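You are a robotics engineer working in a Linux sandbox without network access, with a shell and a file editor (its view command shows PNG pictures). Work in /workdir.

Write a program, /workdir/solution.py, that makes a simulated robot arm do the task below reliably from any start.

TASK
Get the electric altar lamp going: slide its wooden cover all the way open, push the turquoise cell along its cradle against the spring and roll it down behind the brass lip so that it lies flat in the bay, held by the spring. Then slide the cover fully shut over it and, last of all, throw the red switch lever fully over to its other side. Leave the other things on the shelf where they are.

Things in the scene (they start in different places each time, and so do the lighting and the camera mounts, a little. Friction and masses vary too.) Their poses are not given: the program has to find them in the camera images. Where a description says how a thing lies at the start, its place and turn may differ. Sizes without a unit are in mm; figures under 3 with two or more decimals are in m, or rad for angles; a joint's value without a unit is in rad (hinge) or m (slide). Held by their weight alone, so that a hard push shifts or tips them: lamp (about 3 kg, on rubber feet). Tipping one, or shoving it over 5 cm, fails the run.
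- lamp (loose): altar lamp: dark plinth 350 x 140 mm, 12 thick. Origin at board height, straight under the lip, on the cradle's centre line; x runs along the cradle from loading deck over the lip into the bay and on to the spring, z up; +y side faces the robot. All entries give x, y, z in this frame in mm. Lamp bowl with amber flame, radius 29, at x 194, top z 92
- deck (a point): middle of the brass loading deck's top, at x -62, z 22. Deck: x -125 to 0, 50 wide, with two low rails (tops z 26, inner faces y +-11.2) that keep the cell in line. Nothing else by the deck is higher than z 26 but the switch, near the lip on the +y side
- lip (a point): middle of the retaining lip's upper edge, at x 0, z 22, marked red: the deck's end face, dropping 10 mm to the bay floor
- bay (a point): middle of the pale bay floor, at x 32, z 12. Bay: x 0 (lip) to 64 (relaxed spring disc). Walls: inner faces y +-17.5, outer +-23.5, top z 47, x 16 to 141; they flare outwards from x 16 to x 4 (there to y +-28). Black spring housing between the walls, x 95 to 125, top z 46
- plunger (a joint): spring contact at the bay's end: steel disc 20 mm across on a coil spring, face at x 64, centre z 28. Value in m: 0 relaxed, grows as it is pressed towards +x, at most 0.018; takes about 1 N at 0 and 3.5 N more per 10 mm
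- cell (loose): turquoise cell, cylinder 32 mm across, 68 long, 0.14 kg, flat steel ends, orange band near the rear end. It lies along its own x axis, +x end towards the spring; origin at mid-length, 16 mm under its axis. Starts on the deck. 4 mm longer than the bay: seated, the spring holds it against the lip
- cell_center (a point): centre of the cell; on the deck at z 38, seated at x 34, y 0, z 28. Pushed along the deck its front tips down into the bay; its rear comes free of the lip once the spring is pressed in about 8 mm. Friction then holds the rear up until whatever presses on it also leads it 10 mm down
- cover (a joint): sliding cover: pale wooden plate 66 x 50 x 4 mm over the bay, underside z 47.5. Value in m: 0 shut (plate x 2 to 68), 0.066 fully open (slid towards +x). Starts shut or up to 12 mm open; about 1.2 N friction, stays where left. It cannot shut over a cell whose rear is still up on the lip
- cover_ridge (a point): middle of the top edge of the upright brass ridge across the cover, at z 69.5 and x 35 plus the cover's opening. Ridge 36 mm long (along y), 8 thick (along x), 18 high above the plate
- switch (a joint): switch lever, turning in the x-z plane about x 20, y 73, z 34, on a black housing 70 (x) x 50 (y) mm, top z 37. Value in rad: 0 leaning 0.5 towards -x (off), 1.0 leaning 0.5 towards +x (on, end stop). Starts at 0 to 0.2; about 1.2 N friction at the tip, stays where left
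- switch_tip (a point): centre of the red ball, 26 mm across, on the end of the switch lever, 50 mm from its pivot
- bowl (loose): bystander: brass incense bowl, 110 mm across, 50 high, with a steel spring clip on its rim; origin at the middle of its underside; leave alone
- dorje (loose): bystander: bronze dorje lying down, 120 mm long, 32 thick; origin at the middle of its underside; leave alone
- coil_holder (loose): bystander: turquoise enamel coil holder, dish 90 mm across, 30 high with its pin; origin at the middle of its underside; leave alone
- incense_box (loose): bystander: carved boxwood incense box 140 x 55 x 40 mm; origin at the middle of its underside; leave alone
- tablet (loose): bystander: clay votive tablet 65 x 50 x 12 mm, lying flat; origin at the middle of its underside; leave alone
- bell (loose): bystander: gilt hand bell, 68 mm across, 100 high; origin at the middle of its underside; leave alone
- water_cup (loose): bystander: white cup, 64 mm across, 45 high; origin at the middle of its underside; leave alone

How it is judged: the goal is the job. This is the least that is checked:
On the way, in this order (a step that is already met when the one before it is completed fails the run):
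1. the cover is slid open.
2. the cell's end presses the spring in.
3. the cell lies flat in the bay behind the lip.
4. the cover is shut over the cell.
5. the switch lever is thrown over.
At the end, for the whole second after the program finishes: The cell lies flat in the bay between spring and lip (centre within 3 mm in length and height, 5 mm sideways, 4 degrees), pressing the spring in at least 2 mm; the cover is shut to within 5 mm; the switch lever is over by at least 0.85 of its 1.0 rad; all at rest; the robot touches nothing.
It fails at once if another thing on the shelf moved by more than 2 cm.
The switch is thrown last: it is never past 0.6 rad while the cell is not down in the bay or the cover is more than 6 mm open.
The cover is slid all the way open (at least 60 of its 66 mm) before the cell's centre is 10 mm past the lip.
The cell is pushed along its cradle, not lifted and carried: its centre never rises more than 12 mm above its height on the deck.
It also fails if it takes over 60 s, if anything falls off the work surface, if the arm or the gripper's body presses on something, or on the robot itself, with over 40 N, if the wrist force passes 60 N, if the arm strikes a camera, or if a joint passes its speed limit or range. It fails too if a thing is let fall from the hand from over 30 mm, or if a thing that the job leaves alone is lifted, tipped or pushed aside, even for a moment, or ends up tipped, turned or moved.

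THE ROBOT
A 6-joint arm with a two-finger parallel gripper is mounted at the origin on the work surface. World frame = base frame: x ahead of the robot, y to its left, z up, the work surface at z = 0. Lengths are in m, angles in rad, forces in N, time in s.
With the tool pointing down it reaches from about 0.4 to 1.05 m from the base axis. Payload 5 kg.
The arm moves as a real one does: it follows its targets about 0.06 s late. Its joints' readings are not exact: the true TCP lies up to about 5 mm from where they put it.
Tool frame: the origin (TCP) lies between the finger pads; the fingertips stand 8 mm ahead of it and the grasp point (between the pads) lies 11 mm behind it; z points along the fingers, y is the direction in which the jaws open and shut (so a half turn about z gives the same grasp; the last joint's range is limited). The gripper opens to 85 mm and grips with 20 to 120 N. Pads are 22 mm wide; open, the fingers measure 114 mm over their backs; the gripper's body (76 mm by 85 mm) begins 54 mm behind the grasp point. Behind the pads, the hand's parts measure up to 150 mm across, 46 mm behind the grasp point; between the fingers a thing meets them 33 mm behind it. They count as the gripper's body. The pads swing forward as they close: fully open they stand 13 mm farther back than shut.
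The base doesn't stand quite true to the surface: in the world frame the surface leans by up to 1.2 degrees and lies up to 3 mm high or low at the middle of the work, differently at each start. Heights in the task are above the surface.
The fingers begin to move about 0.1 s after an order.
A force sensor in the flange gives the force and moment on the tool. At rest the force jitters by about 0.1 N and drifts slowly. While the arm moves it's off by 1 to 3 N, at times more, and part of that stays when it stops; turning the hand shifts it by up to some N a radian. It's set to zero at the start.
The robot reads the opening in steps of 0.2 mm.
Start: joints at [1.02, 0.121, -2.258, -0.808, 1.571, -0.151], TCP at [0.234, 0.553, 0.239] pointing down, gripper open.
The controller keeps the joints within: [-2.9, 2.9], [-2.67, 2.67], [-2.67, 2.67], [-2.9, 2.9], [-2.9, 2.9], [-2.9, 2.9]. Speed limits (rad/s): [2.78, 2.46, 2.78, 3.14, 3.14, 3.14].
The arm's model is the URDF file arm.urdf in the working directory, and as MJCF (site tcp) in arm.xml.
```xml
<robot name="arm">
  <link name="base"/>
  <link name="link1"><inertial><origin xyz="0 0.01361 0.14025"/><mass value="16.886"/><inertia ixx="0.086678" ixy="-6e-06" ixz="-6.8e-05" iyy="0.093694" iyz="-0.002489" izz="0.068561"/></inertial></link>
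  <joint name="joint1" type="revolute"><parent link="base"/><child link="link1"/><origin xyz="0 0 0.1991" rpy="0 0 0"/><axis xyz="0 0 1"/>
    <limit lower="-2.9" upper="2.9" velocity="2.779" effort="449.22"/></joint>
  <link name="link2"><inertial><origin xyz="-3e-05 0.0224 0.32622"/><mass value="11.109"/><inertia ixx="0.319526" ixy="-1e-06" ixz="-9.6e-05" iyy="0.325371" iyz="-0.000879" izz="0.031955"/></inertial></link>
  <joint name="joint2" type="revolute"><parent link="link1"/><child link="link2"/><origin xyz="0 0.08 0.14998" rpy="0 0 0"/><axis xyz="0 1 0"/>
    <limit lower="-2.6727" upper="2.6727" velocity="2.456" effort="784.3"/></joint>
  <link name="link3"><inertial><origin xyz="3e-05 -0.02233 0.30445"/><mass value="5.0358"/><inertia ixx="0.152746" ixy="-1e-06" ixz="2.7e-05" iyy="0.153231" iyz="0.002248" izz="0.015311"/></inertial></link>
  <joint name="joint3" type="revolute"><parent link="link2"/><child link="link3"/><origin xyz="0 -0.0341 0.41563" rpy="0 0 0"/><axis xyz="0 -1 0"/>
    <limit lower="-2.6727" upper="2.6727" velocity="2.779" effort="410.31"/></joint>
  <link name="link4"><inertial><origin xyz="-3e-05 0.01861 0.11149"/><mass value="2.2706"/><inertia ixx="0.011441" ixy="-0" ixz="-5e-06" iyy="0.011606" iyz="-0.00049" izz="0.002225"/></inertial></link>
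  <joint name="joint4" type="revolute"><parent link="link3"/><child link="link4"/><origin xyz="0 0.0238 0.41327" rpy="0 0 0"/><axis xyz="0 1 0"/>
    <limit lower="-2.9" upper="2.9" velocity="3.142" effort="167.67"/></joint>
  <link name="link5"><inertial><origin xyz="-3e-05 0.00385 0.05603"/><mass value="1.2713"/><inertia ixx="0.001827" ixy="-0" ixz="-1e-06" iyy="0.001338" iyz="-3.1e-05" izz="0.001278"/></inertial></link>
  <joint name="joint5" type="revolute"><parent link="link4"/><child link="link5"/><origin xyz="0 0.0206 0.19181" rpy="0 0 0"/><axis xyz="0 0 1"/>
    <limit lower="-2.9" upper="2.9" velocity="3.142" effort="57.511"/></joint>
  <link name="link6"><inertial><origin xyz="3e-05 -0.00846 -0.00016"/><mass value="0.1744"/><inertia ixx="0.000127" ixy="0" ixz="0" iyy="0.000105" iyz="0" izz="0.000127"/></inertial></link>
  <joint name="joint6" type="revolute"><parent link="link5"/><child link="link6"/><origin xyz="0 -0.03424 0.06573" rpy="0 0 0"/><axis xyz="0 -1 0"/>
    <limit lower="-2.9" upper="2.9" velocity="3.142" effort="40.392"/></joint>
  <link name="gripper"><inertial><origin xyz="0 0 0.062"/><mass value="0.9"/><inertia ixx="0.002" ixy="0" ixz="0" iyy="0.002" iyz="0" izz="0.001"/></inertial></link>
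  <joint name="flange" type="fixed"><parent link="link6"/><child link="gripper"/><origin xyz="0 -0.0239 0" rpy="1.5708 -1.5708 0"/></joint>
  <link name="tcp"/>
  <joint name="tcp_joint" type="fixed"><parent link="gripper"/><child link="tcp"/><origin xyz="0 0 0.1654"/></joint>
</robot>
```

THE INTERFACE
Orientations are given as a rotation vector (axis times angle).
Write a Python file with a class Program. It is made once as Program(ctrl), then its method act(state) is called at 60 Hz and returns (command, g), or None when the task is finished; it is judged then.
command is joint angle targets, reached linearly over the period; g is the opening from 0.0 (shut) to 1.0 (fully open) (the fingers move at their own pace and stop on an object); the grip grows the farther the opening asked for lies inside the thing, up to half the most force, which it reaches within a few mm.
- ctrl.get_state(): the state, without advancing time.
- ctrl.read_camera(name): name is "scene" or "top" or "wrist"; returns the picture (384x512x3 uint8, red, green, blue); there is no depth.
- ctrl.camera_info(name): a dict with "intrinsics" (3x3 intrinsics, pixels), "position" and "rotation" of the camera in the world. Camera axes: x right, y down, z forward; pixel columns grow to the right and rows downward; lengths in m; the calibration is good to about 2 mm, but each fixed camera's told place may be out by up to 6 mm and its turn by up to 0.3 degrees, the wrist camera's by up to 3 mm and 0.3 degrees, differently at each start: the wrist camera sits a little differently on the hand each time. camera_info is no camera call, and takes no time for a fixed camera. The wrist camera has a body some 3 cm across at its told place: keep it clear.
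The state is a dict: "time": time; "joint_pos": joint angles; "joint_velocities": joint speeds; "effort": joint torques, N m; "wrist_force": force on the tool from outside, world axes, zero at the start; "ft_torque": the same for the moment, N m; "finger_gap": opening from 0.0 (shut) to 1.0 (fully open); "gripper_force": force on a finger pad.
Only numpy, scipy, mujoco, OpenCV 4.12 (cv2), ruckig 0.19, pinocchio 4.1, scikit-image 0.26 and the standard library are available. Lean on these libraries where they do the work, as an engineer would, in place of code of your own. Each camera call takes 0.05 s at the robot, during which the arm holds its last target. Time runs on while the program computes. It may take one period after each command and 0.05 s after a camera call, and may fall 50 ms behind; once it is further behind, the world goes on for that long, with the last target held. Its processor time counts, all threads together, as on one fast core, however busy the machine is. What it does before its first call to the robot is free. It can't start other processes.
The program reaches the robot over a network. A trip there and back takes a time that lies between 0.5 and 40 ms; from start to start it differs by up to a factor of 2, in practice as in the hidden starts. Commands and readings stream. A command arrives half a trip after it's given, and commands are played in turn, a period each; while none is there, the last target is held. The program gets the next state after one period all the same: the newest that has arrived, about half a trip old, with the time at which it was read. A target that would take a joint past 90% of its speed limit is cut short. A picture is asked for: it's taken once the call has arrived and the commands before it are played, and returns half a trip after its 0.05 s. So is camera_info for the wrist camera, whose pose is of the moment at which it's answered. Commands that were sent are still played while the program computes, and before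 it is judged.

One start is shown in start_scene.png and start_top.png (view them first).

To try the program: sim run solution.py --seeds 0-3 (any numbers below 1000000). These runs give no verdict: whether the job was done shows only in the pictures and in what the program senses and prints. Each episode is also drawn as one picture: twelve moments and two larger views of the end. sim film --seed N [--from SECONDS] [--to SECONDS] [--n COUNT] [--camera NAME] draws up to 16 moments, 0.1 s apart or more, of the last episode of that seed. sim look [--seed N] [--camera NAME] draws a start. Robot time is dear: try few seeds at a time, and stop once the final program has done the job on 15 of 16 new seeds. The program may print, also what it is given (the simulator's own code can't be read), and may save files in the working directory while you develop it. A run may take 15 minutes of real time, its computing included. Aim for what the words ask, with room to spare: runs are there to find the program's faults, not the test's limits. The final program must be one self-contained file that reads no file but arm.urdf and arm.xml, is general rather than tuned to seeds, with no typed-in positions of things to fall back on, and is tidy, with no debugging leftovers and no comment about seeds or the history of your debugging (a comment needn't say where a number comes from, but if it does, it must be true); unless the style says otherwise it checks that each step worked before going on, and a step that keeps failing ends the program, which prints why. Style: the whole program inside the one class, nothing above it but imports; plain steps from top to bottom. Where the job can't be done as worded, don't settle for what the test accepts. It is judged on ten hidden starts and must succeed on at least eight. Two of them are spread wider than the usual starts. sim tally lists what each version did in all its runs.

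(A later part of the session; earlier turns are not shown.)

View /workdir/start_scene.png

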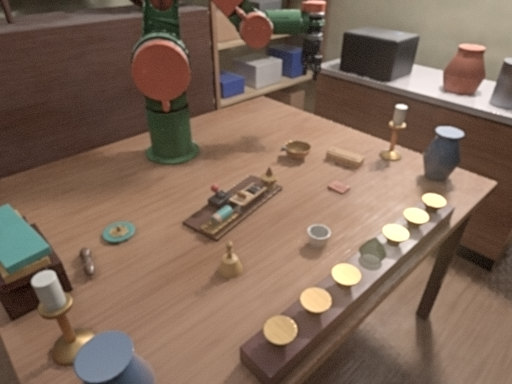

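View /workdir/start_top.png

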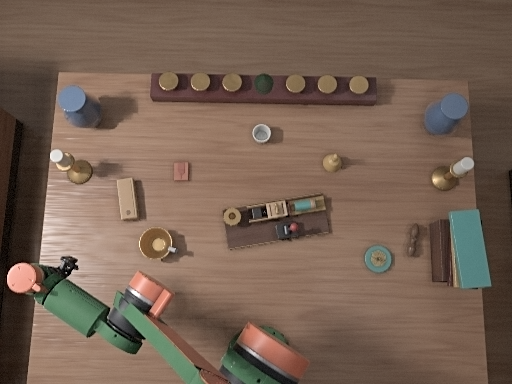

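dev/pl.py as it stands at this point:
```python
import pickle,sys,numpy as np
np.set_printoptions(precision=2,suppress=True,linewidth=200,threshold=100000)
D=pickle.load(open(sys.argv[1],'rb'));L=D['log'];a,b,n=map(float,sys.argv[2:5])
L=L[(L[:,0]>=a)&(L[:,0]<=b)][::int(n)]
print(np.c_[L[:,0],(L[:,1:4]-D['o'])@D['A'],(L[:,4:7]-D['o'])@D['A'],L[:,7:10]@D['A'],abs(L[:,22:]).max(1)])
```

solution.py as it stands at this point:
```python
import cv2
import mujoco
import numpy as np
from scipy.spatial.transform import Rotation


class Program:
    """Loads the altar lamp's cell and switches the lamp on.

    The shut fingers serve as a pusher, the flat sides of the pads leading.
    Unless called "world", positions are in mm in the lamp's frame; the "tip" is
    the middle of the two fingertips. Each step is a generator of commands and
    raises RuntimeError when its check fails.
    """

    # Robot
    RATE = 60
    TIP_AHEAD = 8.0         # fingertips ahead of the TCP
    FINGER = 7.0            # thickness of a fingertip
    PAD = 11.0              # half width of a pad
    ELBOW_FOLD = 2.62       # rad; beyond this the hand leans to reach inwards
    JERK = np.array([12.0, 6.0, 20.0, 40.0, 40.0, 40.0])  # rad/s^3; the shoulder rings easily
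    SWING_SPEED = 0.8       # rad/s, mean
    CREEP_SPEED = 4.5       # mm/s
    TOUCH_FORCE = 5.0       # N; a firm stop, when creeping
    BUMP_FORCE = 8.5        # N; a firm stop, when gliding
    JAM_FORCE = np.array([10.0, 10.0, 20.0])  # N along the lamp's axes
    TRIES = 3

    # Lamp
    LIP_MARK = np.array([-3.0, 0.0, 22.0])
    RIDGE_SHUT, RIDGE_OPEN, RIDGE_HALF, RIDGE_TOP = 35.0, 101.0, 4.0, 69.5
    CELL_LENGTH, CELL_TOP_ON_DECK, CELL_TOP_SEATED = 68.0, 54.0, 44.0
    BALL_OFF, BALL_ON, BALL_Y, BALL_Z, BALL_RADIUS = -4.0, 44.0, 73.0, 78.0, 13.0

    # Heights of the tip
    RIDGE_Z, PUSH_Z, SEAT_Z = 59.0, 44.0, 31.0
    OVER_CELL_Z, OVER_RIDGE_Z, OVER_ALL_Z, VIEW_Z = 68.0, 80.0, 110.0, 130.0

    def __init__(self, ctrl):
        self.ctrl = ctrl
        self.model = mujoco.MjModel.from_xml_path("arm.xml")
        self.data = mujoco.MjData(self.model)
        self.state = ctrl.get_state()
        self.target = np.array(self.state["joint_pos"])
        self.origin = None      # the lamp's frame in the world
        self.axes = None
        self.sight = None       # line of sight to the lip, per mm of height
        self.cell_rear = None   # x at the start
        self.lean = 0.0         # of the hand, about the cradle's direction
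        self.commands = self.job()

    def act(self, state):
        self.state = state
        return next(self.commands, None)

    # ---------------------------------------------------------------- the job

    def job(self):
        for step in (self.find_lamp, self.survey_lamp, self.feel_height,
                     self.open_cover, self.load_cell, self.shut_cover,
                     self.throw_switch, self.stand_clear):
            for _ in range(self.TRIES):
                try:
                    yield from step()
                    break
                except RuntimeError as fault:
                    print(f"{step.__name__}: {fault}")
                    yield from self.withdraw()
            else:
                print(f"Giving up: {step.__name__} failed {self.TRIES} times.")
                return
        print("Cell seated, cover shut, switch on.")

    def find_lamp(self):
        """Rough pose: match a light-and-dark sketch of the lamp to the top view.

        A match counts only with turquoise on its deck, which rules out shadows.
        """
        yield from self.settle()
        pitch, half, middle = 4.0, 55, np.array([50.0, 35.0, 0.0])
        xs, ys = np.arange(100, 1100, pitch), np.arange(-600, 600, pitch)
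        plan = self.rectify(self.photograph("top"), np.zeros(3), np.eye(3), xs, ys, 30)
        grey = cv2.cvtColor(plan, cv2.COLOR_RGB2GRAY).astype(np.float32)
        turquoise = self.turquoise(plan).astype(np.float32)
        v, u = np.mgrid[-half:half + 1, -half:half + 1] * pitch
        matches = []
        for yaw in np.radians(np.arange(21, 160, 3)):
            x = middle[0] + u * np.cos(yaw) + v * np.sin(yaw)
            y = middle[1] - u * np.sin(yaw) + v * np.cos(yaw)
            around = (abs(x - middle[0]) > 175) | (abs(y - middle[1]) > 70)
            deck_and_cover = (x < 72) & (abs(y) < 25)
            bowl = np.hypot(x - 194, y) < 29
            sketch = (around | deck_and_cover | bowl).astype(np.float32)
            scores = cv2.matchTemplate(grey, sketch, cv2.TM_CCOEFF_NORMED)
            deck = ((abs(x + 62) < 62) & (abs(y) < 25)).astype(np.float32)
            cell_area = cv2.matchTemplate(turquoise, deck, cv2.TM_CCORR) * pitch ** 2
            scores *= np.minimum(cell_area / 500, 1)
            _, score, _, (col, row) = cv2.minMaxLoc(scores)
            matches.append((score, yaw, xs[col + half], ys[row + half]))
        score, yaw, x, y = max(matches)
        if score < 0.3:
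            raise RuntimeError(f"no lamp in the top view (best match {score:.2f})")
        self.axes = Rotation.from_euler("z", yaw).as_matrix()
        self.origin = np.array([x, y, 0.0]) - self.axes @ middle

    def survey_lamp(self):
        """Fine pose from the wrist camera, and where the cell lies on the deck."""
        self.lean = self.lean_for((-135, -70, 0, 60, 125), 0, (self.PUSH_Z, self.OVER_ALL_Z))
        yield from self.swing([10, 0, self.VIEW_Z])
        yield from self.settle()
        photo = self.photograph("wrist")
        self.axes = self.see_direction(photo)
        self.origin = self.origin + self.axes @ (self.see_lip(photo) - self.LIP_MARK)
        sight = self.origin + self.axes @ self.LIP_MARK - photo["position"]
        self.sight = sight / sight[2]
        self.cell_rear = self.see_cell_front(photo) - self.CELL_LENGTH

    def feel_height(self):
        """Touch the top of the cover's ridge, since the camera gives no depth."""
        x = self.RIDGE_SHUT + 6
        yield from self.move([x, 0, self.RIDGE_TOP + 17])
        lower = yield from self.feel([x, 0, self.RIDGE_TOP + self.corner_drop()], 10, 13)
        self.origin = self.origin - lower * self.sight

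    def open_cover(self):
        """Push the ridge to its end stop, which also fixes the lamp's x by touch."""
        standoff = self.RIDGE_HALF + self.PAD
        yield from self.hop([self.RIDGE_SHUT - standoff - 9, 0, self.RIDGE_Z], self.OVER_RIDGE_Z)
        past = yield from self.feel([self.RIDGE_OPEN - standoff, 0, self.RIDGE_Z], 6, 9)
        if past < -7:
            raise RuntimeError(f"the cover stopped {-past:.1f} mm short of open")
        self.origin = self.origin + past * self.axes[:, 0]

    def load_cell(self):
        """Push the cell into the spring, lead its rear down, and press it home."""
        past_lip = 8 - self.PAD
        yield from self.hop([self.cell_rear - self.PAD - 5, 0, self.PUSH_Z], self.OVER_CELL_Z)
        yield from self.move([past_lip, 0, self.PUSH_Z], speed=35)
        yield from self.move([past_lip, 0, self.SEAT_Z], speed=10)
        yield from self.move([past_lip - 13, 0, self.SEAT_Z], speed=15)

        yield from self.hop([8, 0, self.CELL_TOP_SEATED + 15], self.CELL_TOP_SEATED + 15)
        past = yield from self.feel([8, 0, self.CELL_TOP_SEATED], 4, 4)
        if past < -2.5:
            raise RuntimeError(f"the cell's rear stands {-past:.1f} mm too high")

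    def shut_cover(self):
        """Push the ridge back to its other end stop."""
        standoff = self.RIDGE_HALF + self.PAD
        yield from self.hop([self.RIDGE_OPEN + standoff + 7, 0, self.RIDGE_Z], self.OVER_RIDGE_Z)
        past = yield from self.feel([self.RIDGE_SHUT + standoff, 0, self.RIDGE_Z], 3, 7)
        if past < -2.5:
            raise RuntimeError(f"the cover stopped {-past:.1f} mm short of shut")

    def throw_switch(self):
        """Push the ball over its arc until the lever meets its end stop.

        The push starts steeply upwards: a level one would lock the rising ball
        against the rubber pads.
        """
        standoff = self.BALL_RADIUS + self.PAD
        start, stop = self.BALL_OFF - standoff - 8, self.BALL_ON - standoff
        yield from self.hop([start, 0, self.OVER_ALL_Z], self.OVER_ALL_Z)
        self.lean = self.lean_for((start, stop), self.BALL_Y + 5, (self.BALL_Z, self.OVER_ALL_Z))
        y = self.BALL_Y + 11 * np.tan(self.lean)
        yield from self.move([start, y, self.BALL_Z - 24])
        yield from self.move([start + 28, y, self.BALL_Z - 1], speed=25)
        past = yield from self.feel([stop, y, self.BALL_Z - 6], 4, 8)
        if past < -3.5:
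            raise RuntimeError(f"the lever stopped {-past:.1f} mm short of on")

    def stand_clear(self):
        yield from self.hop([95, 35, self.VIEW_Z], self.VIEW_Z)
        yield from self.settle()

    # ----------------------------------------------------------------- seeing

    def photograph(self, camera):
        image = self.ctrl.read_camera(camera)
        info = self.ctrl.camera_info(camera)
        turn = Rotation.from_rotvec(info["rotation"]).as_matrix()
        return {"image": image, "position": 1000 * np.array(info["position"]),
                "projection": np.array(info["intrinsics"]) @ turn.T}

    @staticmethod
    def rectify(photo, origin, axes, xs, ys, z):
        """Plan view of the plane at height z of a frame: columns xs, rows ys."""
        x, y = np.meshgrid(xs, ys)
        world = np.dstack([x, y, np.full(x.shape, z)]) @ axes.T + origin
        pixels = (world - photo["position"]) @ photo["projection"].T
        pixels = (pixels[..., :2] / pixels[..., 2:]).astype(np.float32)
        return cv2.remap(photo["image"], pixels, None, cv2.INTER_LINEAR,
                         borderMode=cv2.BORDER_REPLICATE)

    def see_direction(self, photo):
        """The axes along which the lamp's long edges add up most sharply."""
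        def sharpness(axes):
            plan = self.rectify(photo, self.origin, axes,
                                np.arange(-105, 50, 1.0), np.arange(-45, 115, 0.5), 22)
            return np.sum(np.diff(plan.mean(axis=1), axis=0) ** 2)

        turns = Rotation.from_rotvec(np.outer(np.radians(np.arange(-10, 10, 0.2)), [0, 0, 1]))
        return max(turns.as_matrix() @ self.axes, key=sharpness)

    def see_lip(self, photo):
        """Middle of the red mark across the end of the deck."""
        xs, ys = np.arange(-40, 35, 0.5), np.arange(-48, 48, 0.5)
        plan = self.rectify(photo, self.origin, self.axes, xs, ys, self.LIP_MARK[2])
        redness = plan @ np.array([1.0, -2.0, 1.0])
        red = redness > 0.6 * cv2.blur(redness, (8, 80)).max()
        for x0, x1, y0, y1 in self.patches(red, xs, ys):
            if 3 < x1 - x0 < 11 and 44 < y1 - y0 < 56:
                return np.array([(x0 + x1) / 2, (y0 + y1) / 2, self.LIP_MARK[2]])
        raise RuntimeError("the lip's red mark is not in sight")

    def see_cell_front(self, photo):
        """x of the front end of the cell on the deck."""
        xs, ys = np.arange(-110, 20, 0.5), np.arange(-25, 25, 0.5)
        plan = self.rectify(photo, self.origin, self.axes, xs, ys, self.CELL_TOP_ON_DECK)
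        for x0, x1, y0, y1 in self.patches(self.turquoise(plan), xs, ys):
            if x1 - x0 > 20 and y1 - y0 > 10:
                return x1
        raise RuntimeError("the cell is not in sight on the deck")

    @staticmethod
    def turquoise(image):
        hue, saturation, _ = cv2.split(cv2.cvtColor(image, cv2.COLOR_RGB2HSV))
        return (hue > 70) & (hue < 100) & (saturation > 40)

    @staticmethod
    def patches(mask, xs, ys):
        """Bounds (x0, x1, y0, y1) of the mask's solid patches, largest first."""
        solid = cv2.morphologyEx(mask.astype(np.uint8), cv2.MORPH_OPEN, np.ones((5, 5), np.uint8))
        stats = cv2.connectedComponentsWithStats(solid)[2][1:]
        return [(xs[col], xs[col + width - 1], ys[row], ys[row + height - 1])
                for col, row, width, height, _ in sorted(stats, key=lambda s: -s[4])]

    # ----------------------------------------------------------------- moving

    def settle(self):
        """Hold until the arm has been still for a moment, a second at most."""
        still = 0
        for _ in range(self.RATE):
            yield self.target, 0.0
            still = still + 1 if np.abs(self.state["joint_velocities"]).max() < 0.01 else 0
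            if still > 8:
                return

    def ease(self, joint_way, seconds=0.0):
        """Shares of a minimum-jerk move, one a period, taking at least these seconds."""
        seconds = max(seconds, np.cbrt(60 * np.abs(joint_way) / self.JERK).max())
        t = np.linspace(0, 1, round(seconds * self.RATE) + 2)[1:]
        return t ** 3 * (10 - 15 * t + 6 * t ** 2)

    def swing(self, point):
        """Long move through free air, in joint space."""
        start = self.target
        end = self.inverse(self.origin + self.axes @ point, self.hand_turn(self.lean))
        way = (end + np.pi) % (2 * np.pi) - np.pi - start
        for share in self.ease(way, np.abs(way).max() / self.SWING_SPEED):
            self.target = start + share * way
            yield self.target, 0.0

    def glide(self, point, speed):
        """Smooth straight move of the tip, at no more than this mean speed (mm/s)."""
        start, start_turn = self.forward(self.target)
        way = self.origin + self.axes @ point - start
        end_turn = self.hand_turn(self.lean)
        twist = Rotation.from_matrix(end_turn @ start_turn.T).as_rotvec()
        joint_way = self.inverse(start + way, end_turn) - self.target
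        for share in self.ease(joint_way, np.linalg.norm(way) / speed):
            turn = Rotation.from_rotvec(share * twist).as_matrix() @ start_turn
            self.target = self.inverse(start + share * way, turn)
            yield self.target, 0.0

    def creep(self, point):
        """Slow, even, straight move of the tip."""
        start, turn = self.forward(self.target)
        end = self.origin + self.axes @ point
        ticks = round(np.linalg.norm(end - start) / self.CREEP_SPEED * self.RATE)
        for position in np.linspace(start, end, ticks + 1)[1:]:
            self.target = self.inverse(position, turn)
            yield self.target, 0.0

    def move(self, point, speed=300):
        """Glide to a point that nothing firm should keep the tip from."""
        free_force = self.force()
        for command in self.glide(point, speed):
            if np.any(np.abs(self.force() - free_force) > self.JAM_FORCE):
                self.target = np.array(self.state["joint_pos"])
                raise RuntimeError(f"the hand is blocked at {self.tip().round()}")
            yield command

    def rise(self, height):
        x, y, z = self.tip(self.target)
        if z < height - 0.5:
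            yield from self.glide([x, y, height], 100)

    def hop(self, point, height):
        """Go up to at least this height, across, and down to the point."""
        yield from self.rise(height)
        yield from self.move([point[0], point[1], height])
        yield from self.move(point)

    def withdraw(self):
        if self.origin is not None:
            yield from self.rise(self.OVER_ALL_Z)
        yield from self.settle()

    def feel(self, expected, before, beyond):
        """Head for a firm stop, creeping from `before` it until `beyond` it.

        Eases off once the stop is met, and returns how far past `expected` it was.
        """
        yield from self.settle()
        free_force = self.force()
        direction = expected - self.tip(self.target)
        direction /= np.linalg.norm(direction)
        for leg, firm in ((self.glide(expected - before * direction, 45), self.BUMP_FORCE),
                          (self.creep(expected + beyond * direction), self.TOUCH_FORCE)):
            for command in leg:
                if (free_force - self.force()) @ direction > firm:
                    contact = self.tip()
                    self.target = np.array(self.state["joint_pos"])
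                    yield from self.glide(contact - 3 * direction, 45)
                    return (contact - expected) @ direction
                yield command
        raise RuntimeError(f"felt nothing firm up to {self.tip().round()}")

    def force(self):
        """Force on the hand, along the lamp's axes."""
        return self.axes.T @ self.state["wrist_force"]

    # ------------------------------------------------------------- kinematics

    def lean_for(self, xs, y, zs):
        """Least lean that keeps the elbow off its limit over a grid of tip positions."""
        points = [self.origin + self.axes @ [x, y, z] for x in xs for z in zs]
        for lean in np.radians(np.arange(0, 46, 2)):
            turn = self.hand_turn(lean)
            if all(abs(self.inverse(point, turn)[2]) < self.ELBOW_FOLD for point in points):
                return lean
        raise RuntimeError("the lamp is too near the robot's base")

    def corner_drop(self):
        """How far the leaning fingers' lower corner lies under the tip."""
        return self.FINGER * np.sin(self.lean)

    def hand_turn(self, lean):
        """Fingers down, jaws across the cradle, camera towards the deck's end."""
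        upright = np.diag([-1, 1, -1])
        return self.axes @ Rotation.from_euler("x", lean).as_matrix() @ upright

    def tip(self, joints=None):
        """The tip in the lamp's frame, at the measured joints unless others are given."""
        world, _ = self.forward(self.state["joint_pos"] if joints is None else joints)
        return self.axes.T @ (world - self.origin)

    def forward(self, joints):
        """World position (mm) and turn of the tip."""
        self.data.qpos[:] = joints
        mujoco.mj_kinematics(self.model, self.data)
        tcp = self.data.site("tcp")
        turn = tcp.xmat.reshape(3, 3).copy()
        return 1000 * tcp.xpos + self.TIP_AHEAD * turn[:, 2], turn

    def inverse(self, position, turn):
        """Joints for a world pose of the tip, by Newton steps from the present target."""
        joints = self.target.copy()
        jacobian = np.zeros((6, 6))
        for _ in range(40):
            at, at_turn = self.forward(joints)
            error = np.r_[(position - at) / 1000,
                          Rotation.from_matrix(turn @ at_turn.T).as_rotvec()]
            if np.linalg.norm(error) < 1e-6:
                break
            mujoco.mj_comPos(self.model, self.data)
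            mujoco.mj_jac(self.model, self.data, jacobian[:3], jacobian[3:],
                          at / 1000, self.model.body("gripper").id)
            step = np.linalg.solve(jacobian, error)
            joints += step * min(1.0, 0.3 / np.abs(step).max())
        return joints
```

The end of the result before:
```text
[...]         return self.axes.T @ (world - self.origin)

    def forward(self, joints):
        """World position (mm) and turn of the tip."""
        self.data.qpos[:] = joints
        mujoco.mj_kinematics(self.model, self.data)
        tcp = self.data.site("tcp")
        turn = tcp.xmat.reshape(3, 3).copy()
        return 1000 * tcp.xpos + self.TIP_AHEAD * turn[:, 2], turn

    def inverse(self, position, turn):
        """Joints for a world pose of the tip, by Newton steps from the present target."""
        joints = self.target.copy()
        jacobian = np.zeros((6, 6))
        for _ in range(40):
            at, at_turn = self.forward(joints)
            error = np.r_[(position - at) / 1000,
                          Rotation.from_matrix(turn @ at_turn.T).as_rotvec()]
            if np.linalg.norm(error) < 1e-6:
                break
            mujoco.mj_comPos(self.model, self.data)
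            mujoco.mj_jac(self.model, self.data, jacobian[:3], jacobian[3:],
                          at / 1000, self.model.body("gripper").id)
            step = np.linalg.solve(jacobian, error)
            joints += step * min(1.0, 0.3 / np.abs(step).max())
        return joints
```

```bash
cd /workdir; python dev/pl.py dev/log_483_100.pkl 19.8 23 6; sim film --seed 47 --from 18 --to 27 --n 12 --camera wrist
```

View /workdir/pics/film_15_47.png

```text
[[ 19.8  -11.43   0.    44.   -14.49  -0.01  43.99   1.96   0.16  -1.26   0.07]
 [ 19.9   -8.5    0.    44.   -11.15   0.    43.95   0.96  -0.58  -0.55   0.06]
 [ 20.    -6.26   0.    44.    -8.33  -0.01  43.96  -0.34  -0.09  -0.85   0.05]
 [ 20.1   -4.67   0.    44.    -6.22  -0.01  43.96  -1.01   0.33  -0.23   0.03]
 [ 20.2   -3.68   0.    44.    -4.71  -0.02  43.97  -1.62  -0.17  -0.17   0.02]
 [ 20.3   -3.18   0.    44.    -3.77  -0.03  43.98  -1.96  -0.25  -0.07   0.01]
 [ 20.4   -3.01   0.    44.    -3.32  -0.01  43.98  -2.34  -0.01  -0.24   0.01]
 [ 20.5   -3.     0.    44.    -3.22  -0.    43.98  -2.42   0.04  -0.39   0.  ]
 [ 20.6   -3.     0.    43.88  -3.23  -0.01  43.98  -2.41   0.15  -0.37   0.  ]
 [ 20.7   -3.     0.    43.46  -3.25   0.07  43.85  -2.55  -0.32  -0.25   0.01]
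 [ 20.8   -3.     0.    42.61  -3.31   0.3   43.31  -2.49  -0.07   0.09   0.02]
 [ 20.9   -3.     0.    41.35  -3.26   0.14  42.6   -2.8   -0.2    0.43   0.04]
 [ 21.    -3.     0.    39.76  -3.26   0.1   41.31  -2.7    0.33   0.52   0.06]
 [ 21.1   -3.     0.    37.96  -3.27   0.19  39.57  -2.47   0.9    0.17   0.07]
 [ 21.2   -3.     0.    36.12  -3.31   0.29  37.58  -2.77   0.39  -0.19   0.08]
 [ 21.3   -3.     0.    34.41  -3.32   0.41  35.57  -2.56   0.56  -0.39   0.08]
 [ 21.4   -3.     0.    32.97  -3.35   0.52  33.7   -2.53   0.37  -0.29   0.07]
 [ 21.5   -3.     0.    31.91  -3.31   0.28  32.42  -4.13   0.81   8.36   0.05]
 [ 21.6   -3.     0.    31.28  -3.25   0.05  31.53  -3.67   0.79   8.12   0.03]
 [ 21.7   -3.     0.    31.03  -3.25   0.06  30.94  -3.98   0.88   8.33   0.02]
 [ 21.8   -3.     0.    31.    -3.25   0.05  30.76  -4.65   0.74   8.37   0.  ]
 [ 21.9   -3.24   0.    31.    -3.26   0.05  30.76  -4.56   1.06   8.18   0.  ]
 [ 22.    -4.28   0.    31.    -3.25   0.03  30.78  -3.75   1.18   7.11   0.  ]
 [ 22.1   -6.23   0.    31.    -3.63  -0.28  30.89  -0.98   1.32   1.91   0.04]
 [ 22.2   -8.81   0.    31.    -5.4   -0.83  31.02  -0.47   1.05  -0.3    0.05]
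 [ 22.3  -11.53   0.    31.    -8.36  -0.4   30.79   1.31   0.22   2.17   0.06]
 [ 22.4  -13.85   0.    31.   -11.41   0.21  30.55   3.34   0.06  -0.2    0.05]
 [ 22.5  -15.36   0.    31.   -13.9    0.3   30.64   3.75   0.49  -0.59   0.04]
 [ 22.6  -15.95   0.    31.   -15.46   0.03  30.9    3.13   0.75  -0.48   0.02]
 [ 22.7  -16.     0.    31.01 -15.96  -0.09  31.02   3.36   0.32  -0.61   0.  ]
 [ 22.8  -16.     0.    31.45 -16.    -0.1   31.03   3.63   0.55  -0.44   0.  ]
 [ 22.9  -16.     0.    33.05 -16.01  -0.24  31.41   3.58   0.47  -0.81   0.03]
 [ 23.   -16.     0.    36.04 -16.15   0.32  32.39   3.76   0.82  -1.06   0.1 ]]
picture: /workdir/pics/part_3_47.png
```

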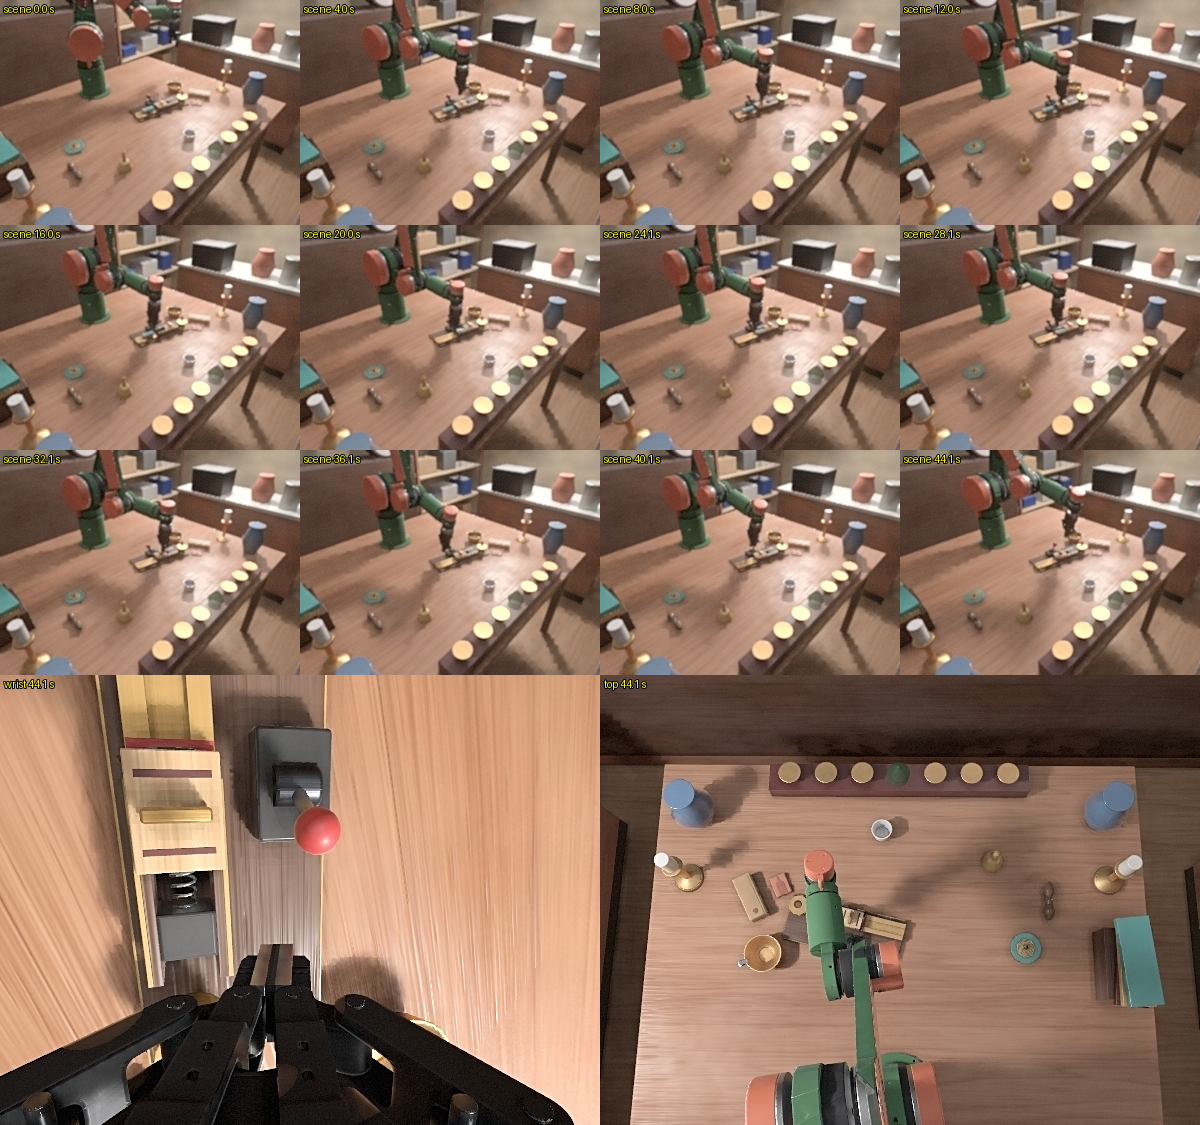

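```bash
cd /workdir; python - <<'E'
s=open('solution.py').read()
for a,b in [("59.0, 44.0, 31.0","59.0, 44.0, 32.0"),
 ("self.move([past_lip - 13, 0, self.SEAT_Z], speed=15)","self.glide([past_lip - 13, 0, self.SEAT_Z], speed=15)"),
 ("against the rubber pads.","against the grippy pads.")]:
    assert a in s; s=s.replace(a,b)
open('solution.py','w').write(s)
E
sim run solution.py --seeds 1000-1003; sim run solution.py --seeds 1004-1007
```

```text
seed 1000: ran (42.34 s, 0.33 s of it while the program computed)
  peaks (forces smoothed over 0.04 s; joint_speed as a share of its limit): {'wrist_N': 9.42, 'joint_speed': 0.47}
  printed:
    Cell seated, cover shut, switch on.
seed 1001: ran (43.17 s, 0.35 s of it while the program computed)
  peaks (forces smoothed over 0.04 s; joint_speed as a share of its limit): {'wrist_N': 9.33, 'joint_speed': 0.46}
  printed:
    Cell seated, cover shut, switch on.
seed 1002: ran (42.63 s, 0.33 s of it while the program computed)
  peaks (forces smoothed over 0.04 s; joint_speed as a share of its limit): {'wrist_N': 11.57, 'joint_speed': 0.5}
  printed:
    Cell seated, cover shut, switch on.
seed 1003: ran (40.69 s, 0.34 s of it while the program computed)
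  peaks (forces smoothed over 0.04 s; joint_speed as a share of its limit): {'wrist_N': 9.74, 'joint_speed': 0.46}
  printed:
    Cell seated, cover shut, switch on.
seed 1000 drawn, picture: /workdir/pics/film_19_1000.png
seed 1001 drawn, picture: /workdir/pics/film_19_1001.png
seed 1002 drawn, picture: /workdir/pics/film_19_1002.png
seed 1003 drawn, picture: /workdir/pics/film_19_1003.png
4 run
seed 1004: ran (42.43 s, 0.32 s of it while the program computed)
  peaks (forces smoothed over 0.04 s; joint_speed as a share of its limit): {'wrist_N': 11.16, 'joint_speed': 0.47}
  printed:
    Cell seated, cover shut, switch on.
seed 1005: ran (43.42 s, 0.32 s of it while the program computed)
  peaks (forces smoothed over 0.04 s; joint_speed as a share of its limit): {'wrist_N': 10.6, 'joint_speed': 0.46}
  printed:
    Cell seated, cover shut, switch on.
seed 1006: ran (43.25 s, 0.33 s of it while the program computed)
  peaks (forces smoothed over 0.04 s; joint_speed as a share of its limit): {'wrist_N': 11.68, 'joint_speed': 0.47}
  printed:
    Cell seated, cover shut, switch on.
seed 1007: ran (43.58 s, 0.33 s of it while the program computed)
  peaks (forces smoothed over 0.04 s; joint_speed as a share of its limit): {'wrist_N': 10.91, 'joint_speed': 0.47}
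  printed:
    Cell seated, cover shut, switch on.
seed 1004 drawn, picture: /workdir/pics/film_23_1004.png
seed 1005 drawn, picture: /workdir/pics/film_23_1005.png
seed 1006 drawn, picture: /workdir/pics/film_23_1006.png
seed 1007 drawn, picture: /workdir/pics/film_23_1007.png
4 run
```

```bash
cd /workdir; cat > dev/ends.py <<'E'
import cv2,glob,sys,numpy as np
a=int(sys.argv[1]); T=[cv2.resize(cv2.imread(glob.glob(f'pics/film_*_{s}.png')[0])[675:],None,fx=.7,fy=.7,interpolation=cv2.INTER_AREA) for s in range(a,a+8)]
cv2.imwrite('m.png',np.vstack([np.hstack(T[i:i+2]) for i in range(0,8,2)]))
E
python dev/ends.py 1000; sim film --seed 1002 --from 16 --to 27 --n 12 --camera wrist; cp $(ls -t pics/part*|head -1) m2.png
```

View /workdir/m.png

View /workdir/m2.png

```text
picture: /workdir/pics/part_4_1002.png
```

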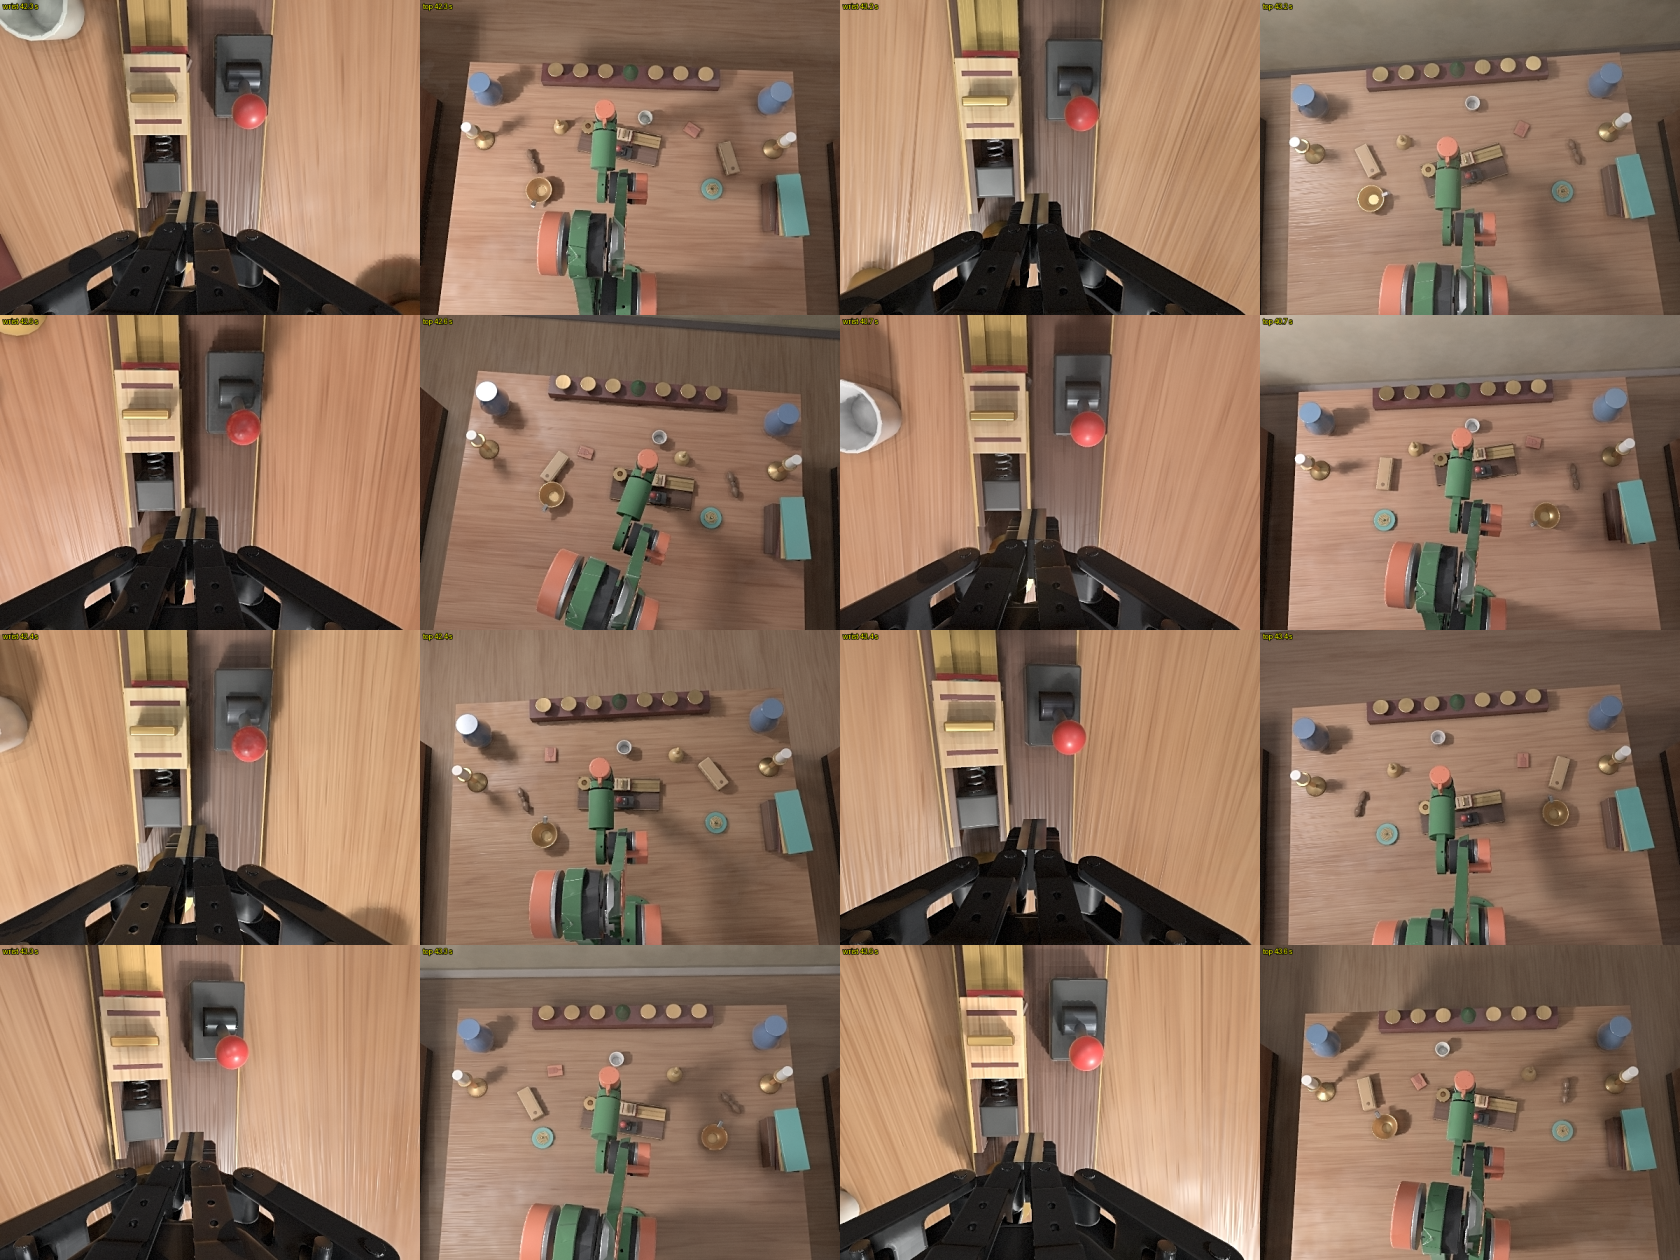

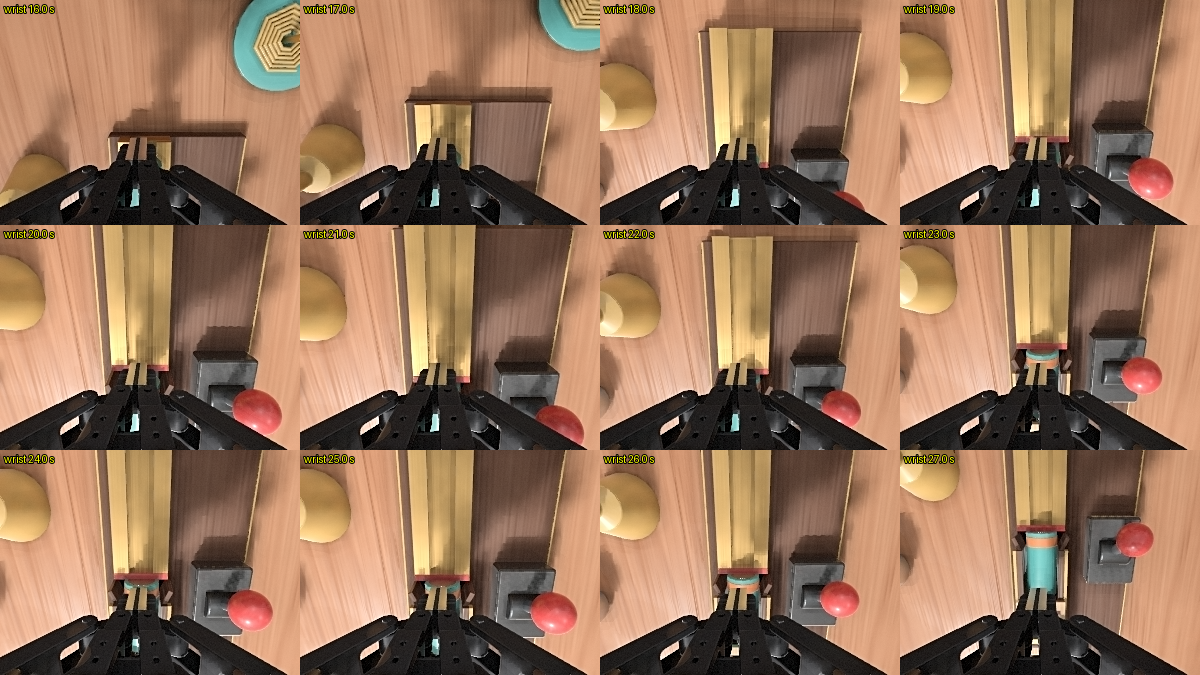

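```bash
cd /workdir; sim run solution.py --seeds 1008-1011 | grep -v drawn; sim run solution.py --seeds 1012-1015 | grep -v drawn; python dev/ends.py 1008; sim tally solution.py
```

View /workdir/m.png

```text
seed 1008: ran (40.23 s, 0.33 s of it while the program computed)
  peaks (forces smoothed over 0.04 s; joint_speed as a share of its limit): {'wrist_N': 9.76, 'joint_speed': 0.46}
  printed:
    Cell seated, cover shut, switch on.
seed 1009: ran (42.34 s, 0.32 s of it while the program computed)
  peaks (forces smoothed over 0.04 s; joint_speed as a share of its limit): {'wrist_N': 9.51, 'joint_speed': 0.47}
  printed:
    Cell seated, cover shut, switch on.
seed 1010: ran (41.12 s, 0.32 s of it while the program computed)
  peaks (forces smoothed over 0.04 s; joint_speed as a share of its limit): {'wrist_N': 9.78, 'joint_speed': 0.44}
  printed:
    Cell seated, cover shut, switch on.
seed 1011: ran (41.84 s, 0.33 s of it while the program computed)
  peaks (forces smoothed over 0.04 s; joint_speed as a share of its limit): {'wrist_N': 10.45, 'joint_speed': 0.47}
  printed:
    Cell seated, cover shut, switch on.
4 run
seed 1012: ran (40.51 s, 0.33 s of it while the program computed)
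  peaks (forces smoothed over 0.04 s; joint_speed as a share of its limit): {'wrist_N': 10.35, 'joint_speed': 0.47}
  printed:
    Cell seated, cover shut, switch on.
seed 1013: ran (41.99 s, 0.33 s of it while the program computed)
  peaks (forces smoothed over 0.04 s; joint_speed as a share of its limit): {'wrist_N': 12.09, 'joint_speed': 0.47}
  printed:
    Cell seated, cover shut, switch on.
seed 1014: ran (43.23 s, 0.32 s of it while the program computed)
  peaks (forces smoothed over 0.04 s; joint_speed as a share of its limit): {'wrist_N': 11.97, 'joint_speed': 0.47}
  printed:
    Cell seated, cover shut, switch on.
seed 1015: ran (43.24 s, 0.33 s of it while the program computed)
  peaks (forces smoothed over 0.04 s; joint_speed as a share of its limit): {'wrist_N': 12.02, 'joint_speed': 0.47}
  printed:
    Cell seated, cover shut, switch on.
4 run
version 1, dev/info.py: 1 runs, on seeds 1; peak wrist force 0 N, highest fall 0 mm, largest shift of a thing to be left alone 0 mm
version 2, dev/survey.py: 3 runs, on seeds 1,5-6; peak wrist force 3 N, highest fall 0 mm, largest shift of a thing to be left alone 0 mm
version 3, dev/run.py: 2 runs, on seeds 1,6; peak wrist force 22 N, highest fall 0 mm, largest shift of a thing to be left alone 0 mm
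version 4, dev/cal.py: 1 runs, on seeds 1; peak wrist force 12 N, highest fall 0 mm, largest shift of a thing to be left alone 0 mm
version 5, dev/run.py: 2 runs, on seeds 1,6; peak wrist force 21 N, highest fall 0 mm, largest shift of a thing to be left alone 0 mm
version 6, dev/run.py: 3 runs, on seeds 1,5-6; peak wrist force 12 N, highest fall 0 mm, largest shift of a thing to be left alone 0 mm
version 7, dev/run.py: 3 runs, on seeds 30,35,47; peak wrist force 12 N, highest fall 0 mm, largest shift of a thing to be left alone 0 mm
version 8, solution.py as it stands: 16 runs, on seeds 1000-1015; peak wrist force 12 N, highest fall 0 mm, largest shift of a thing to be left alone 0 mm
```

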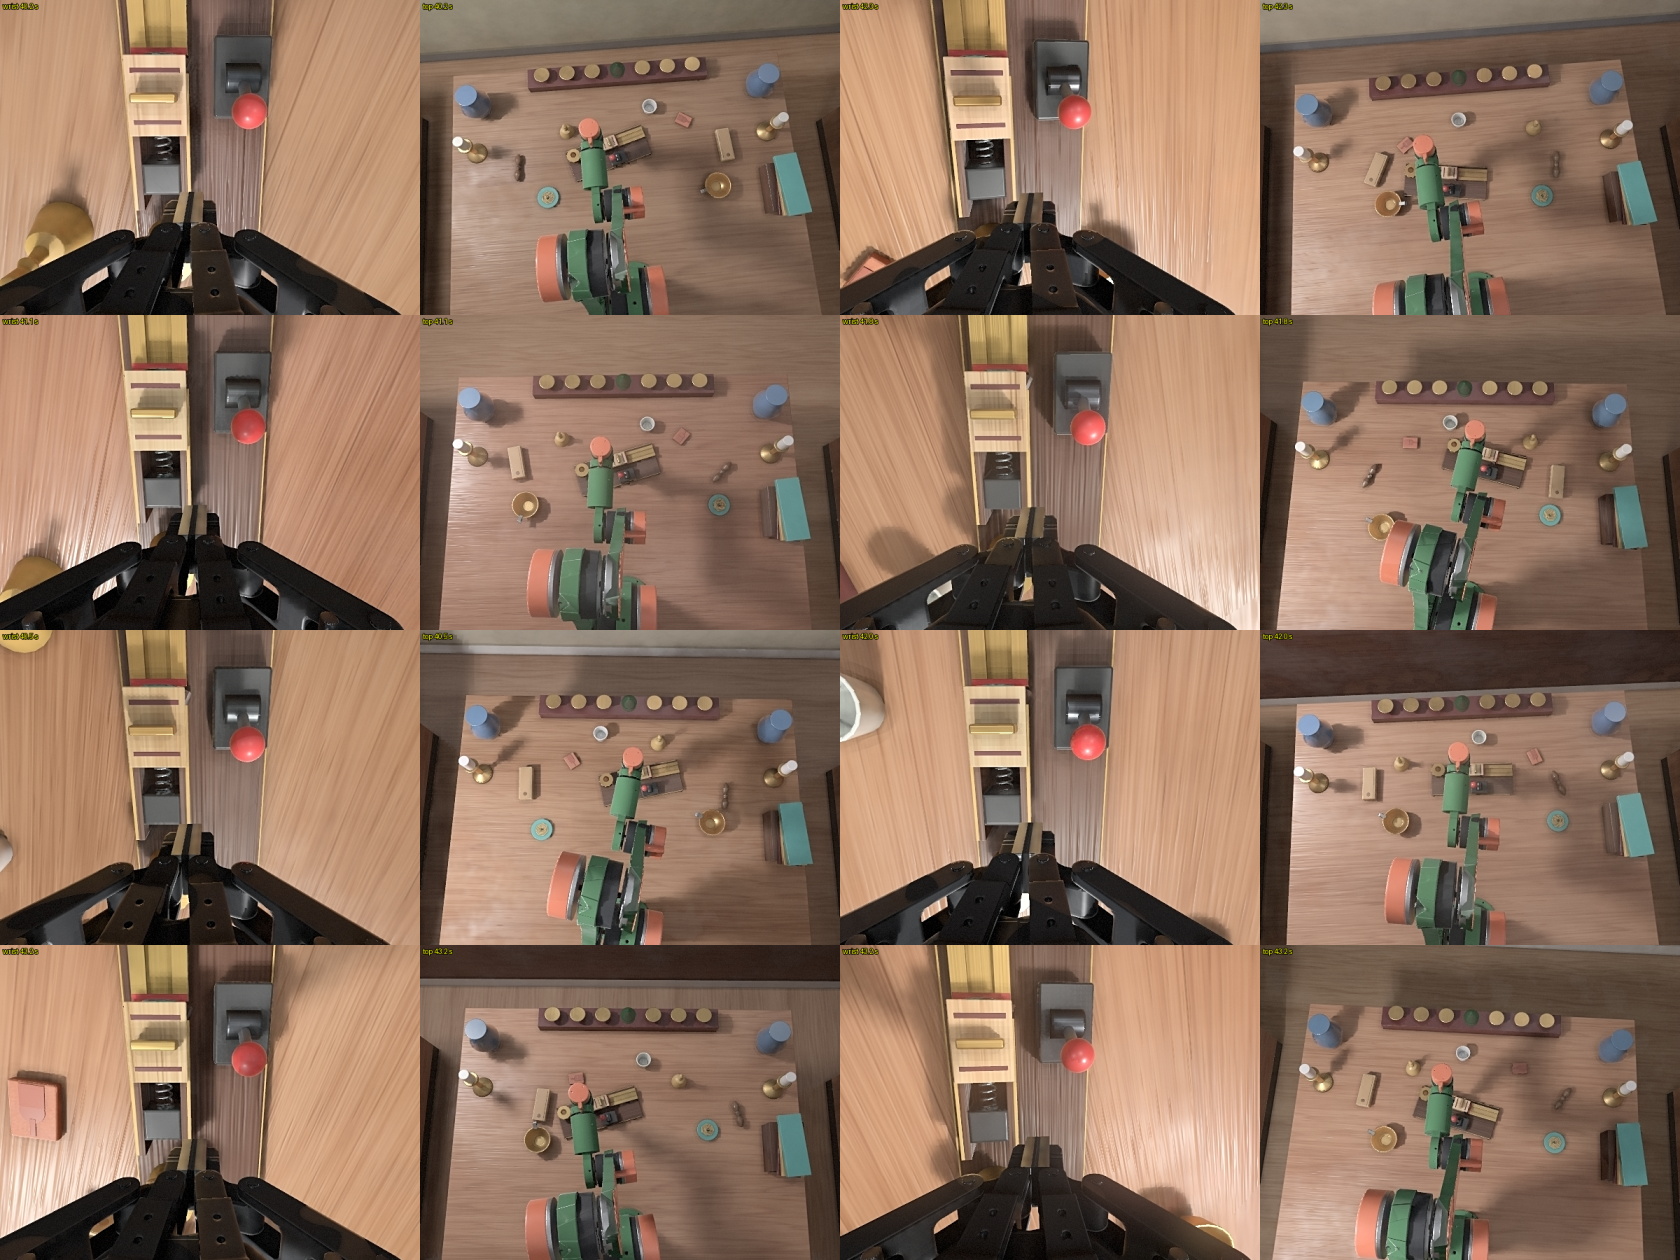

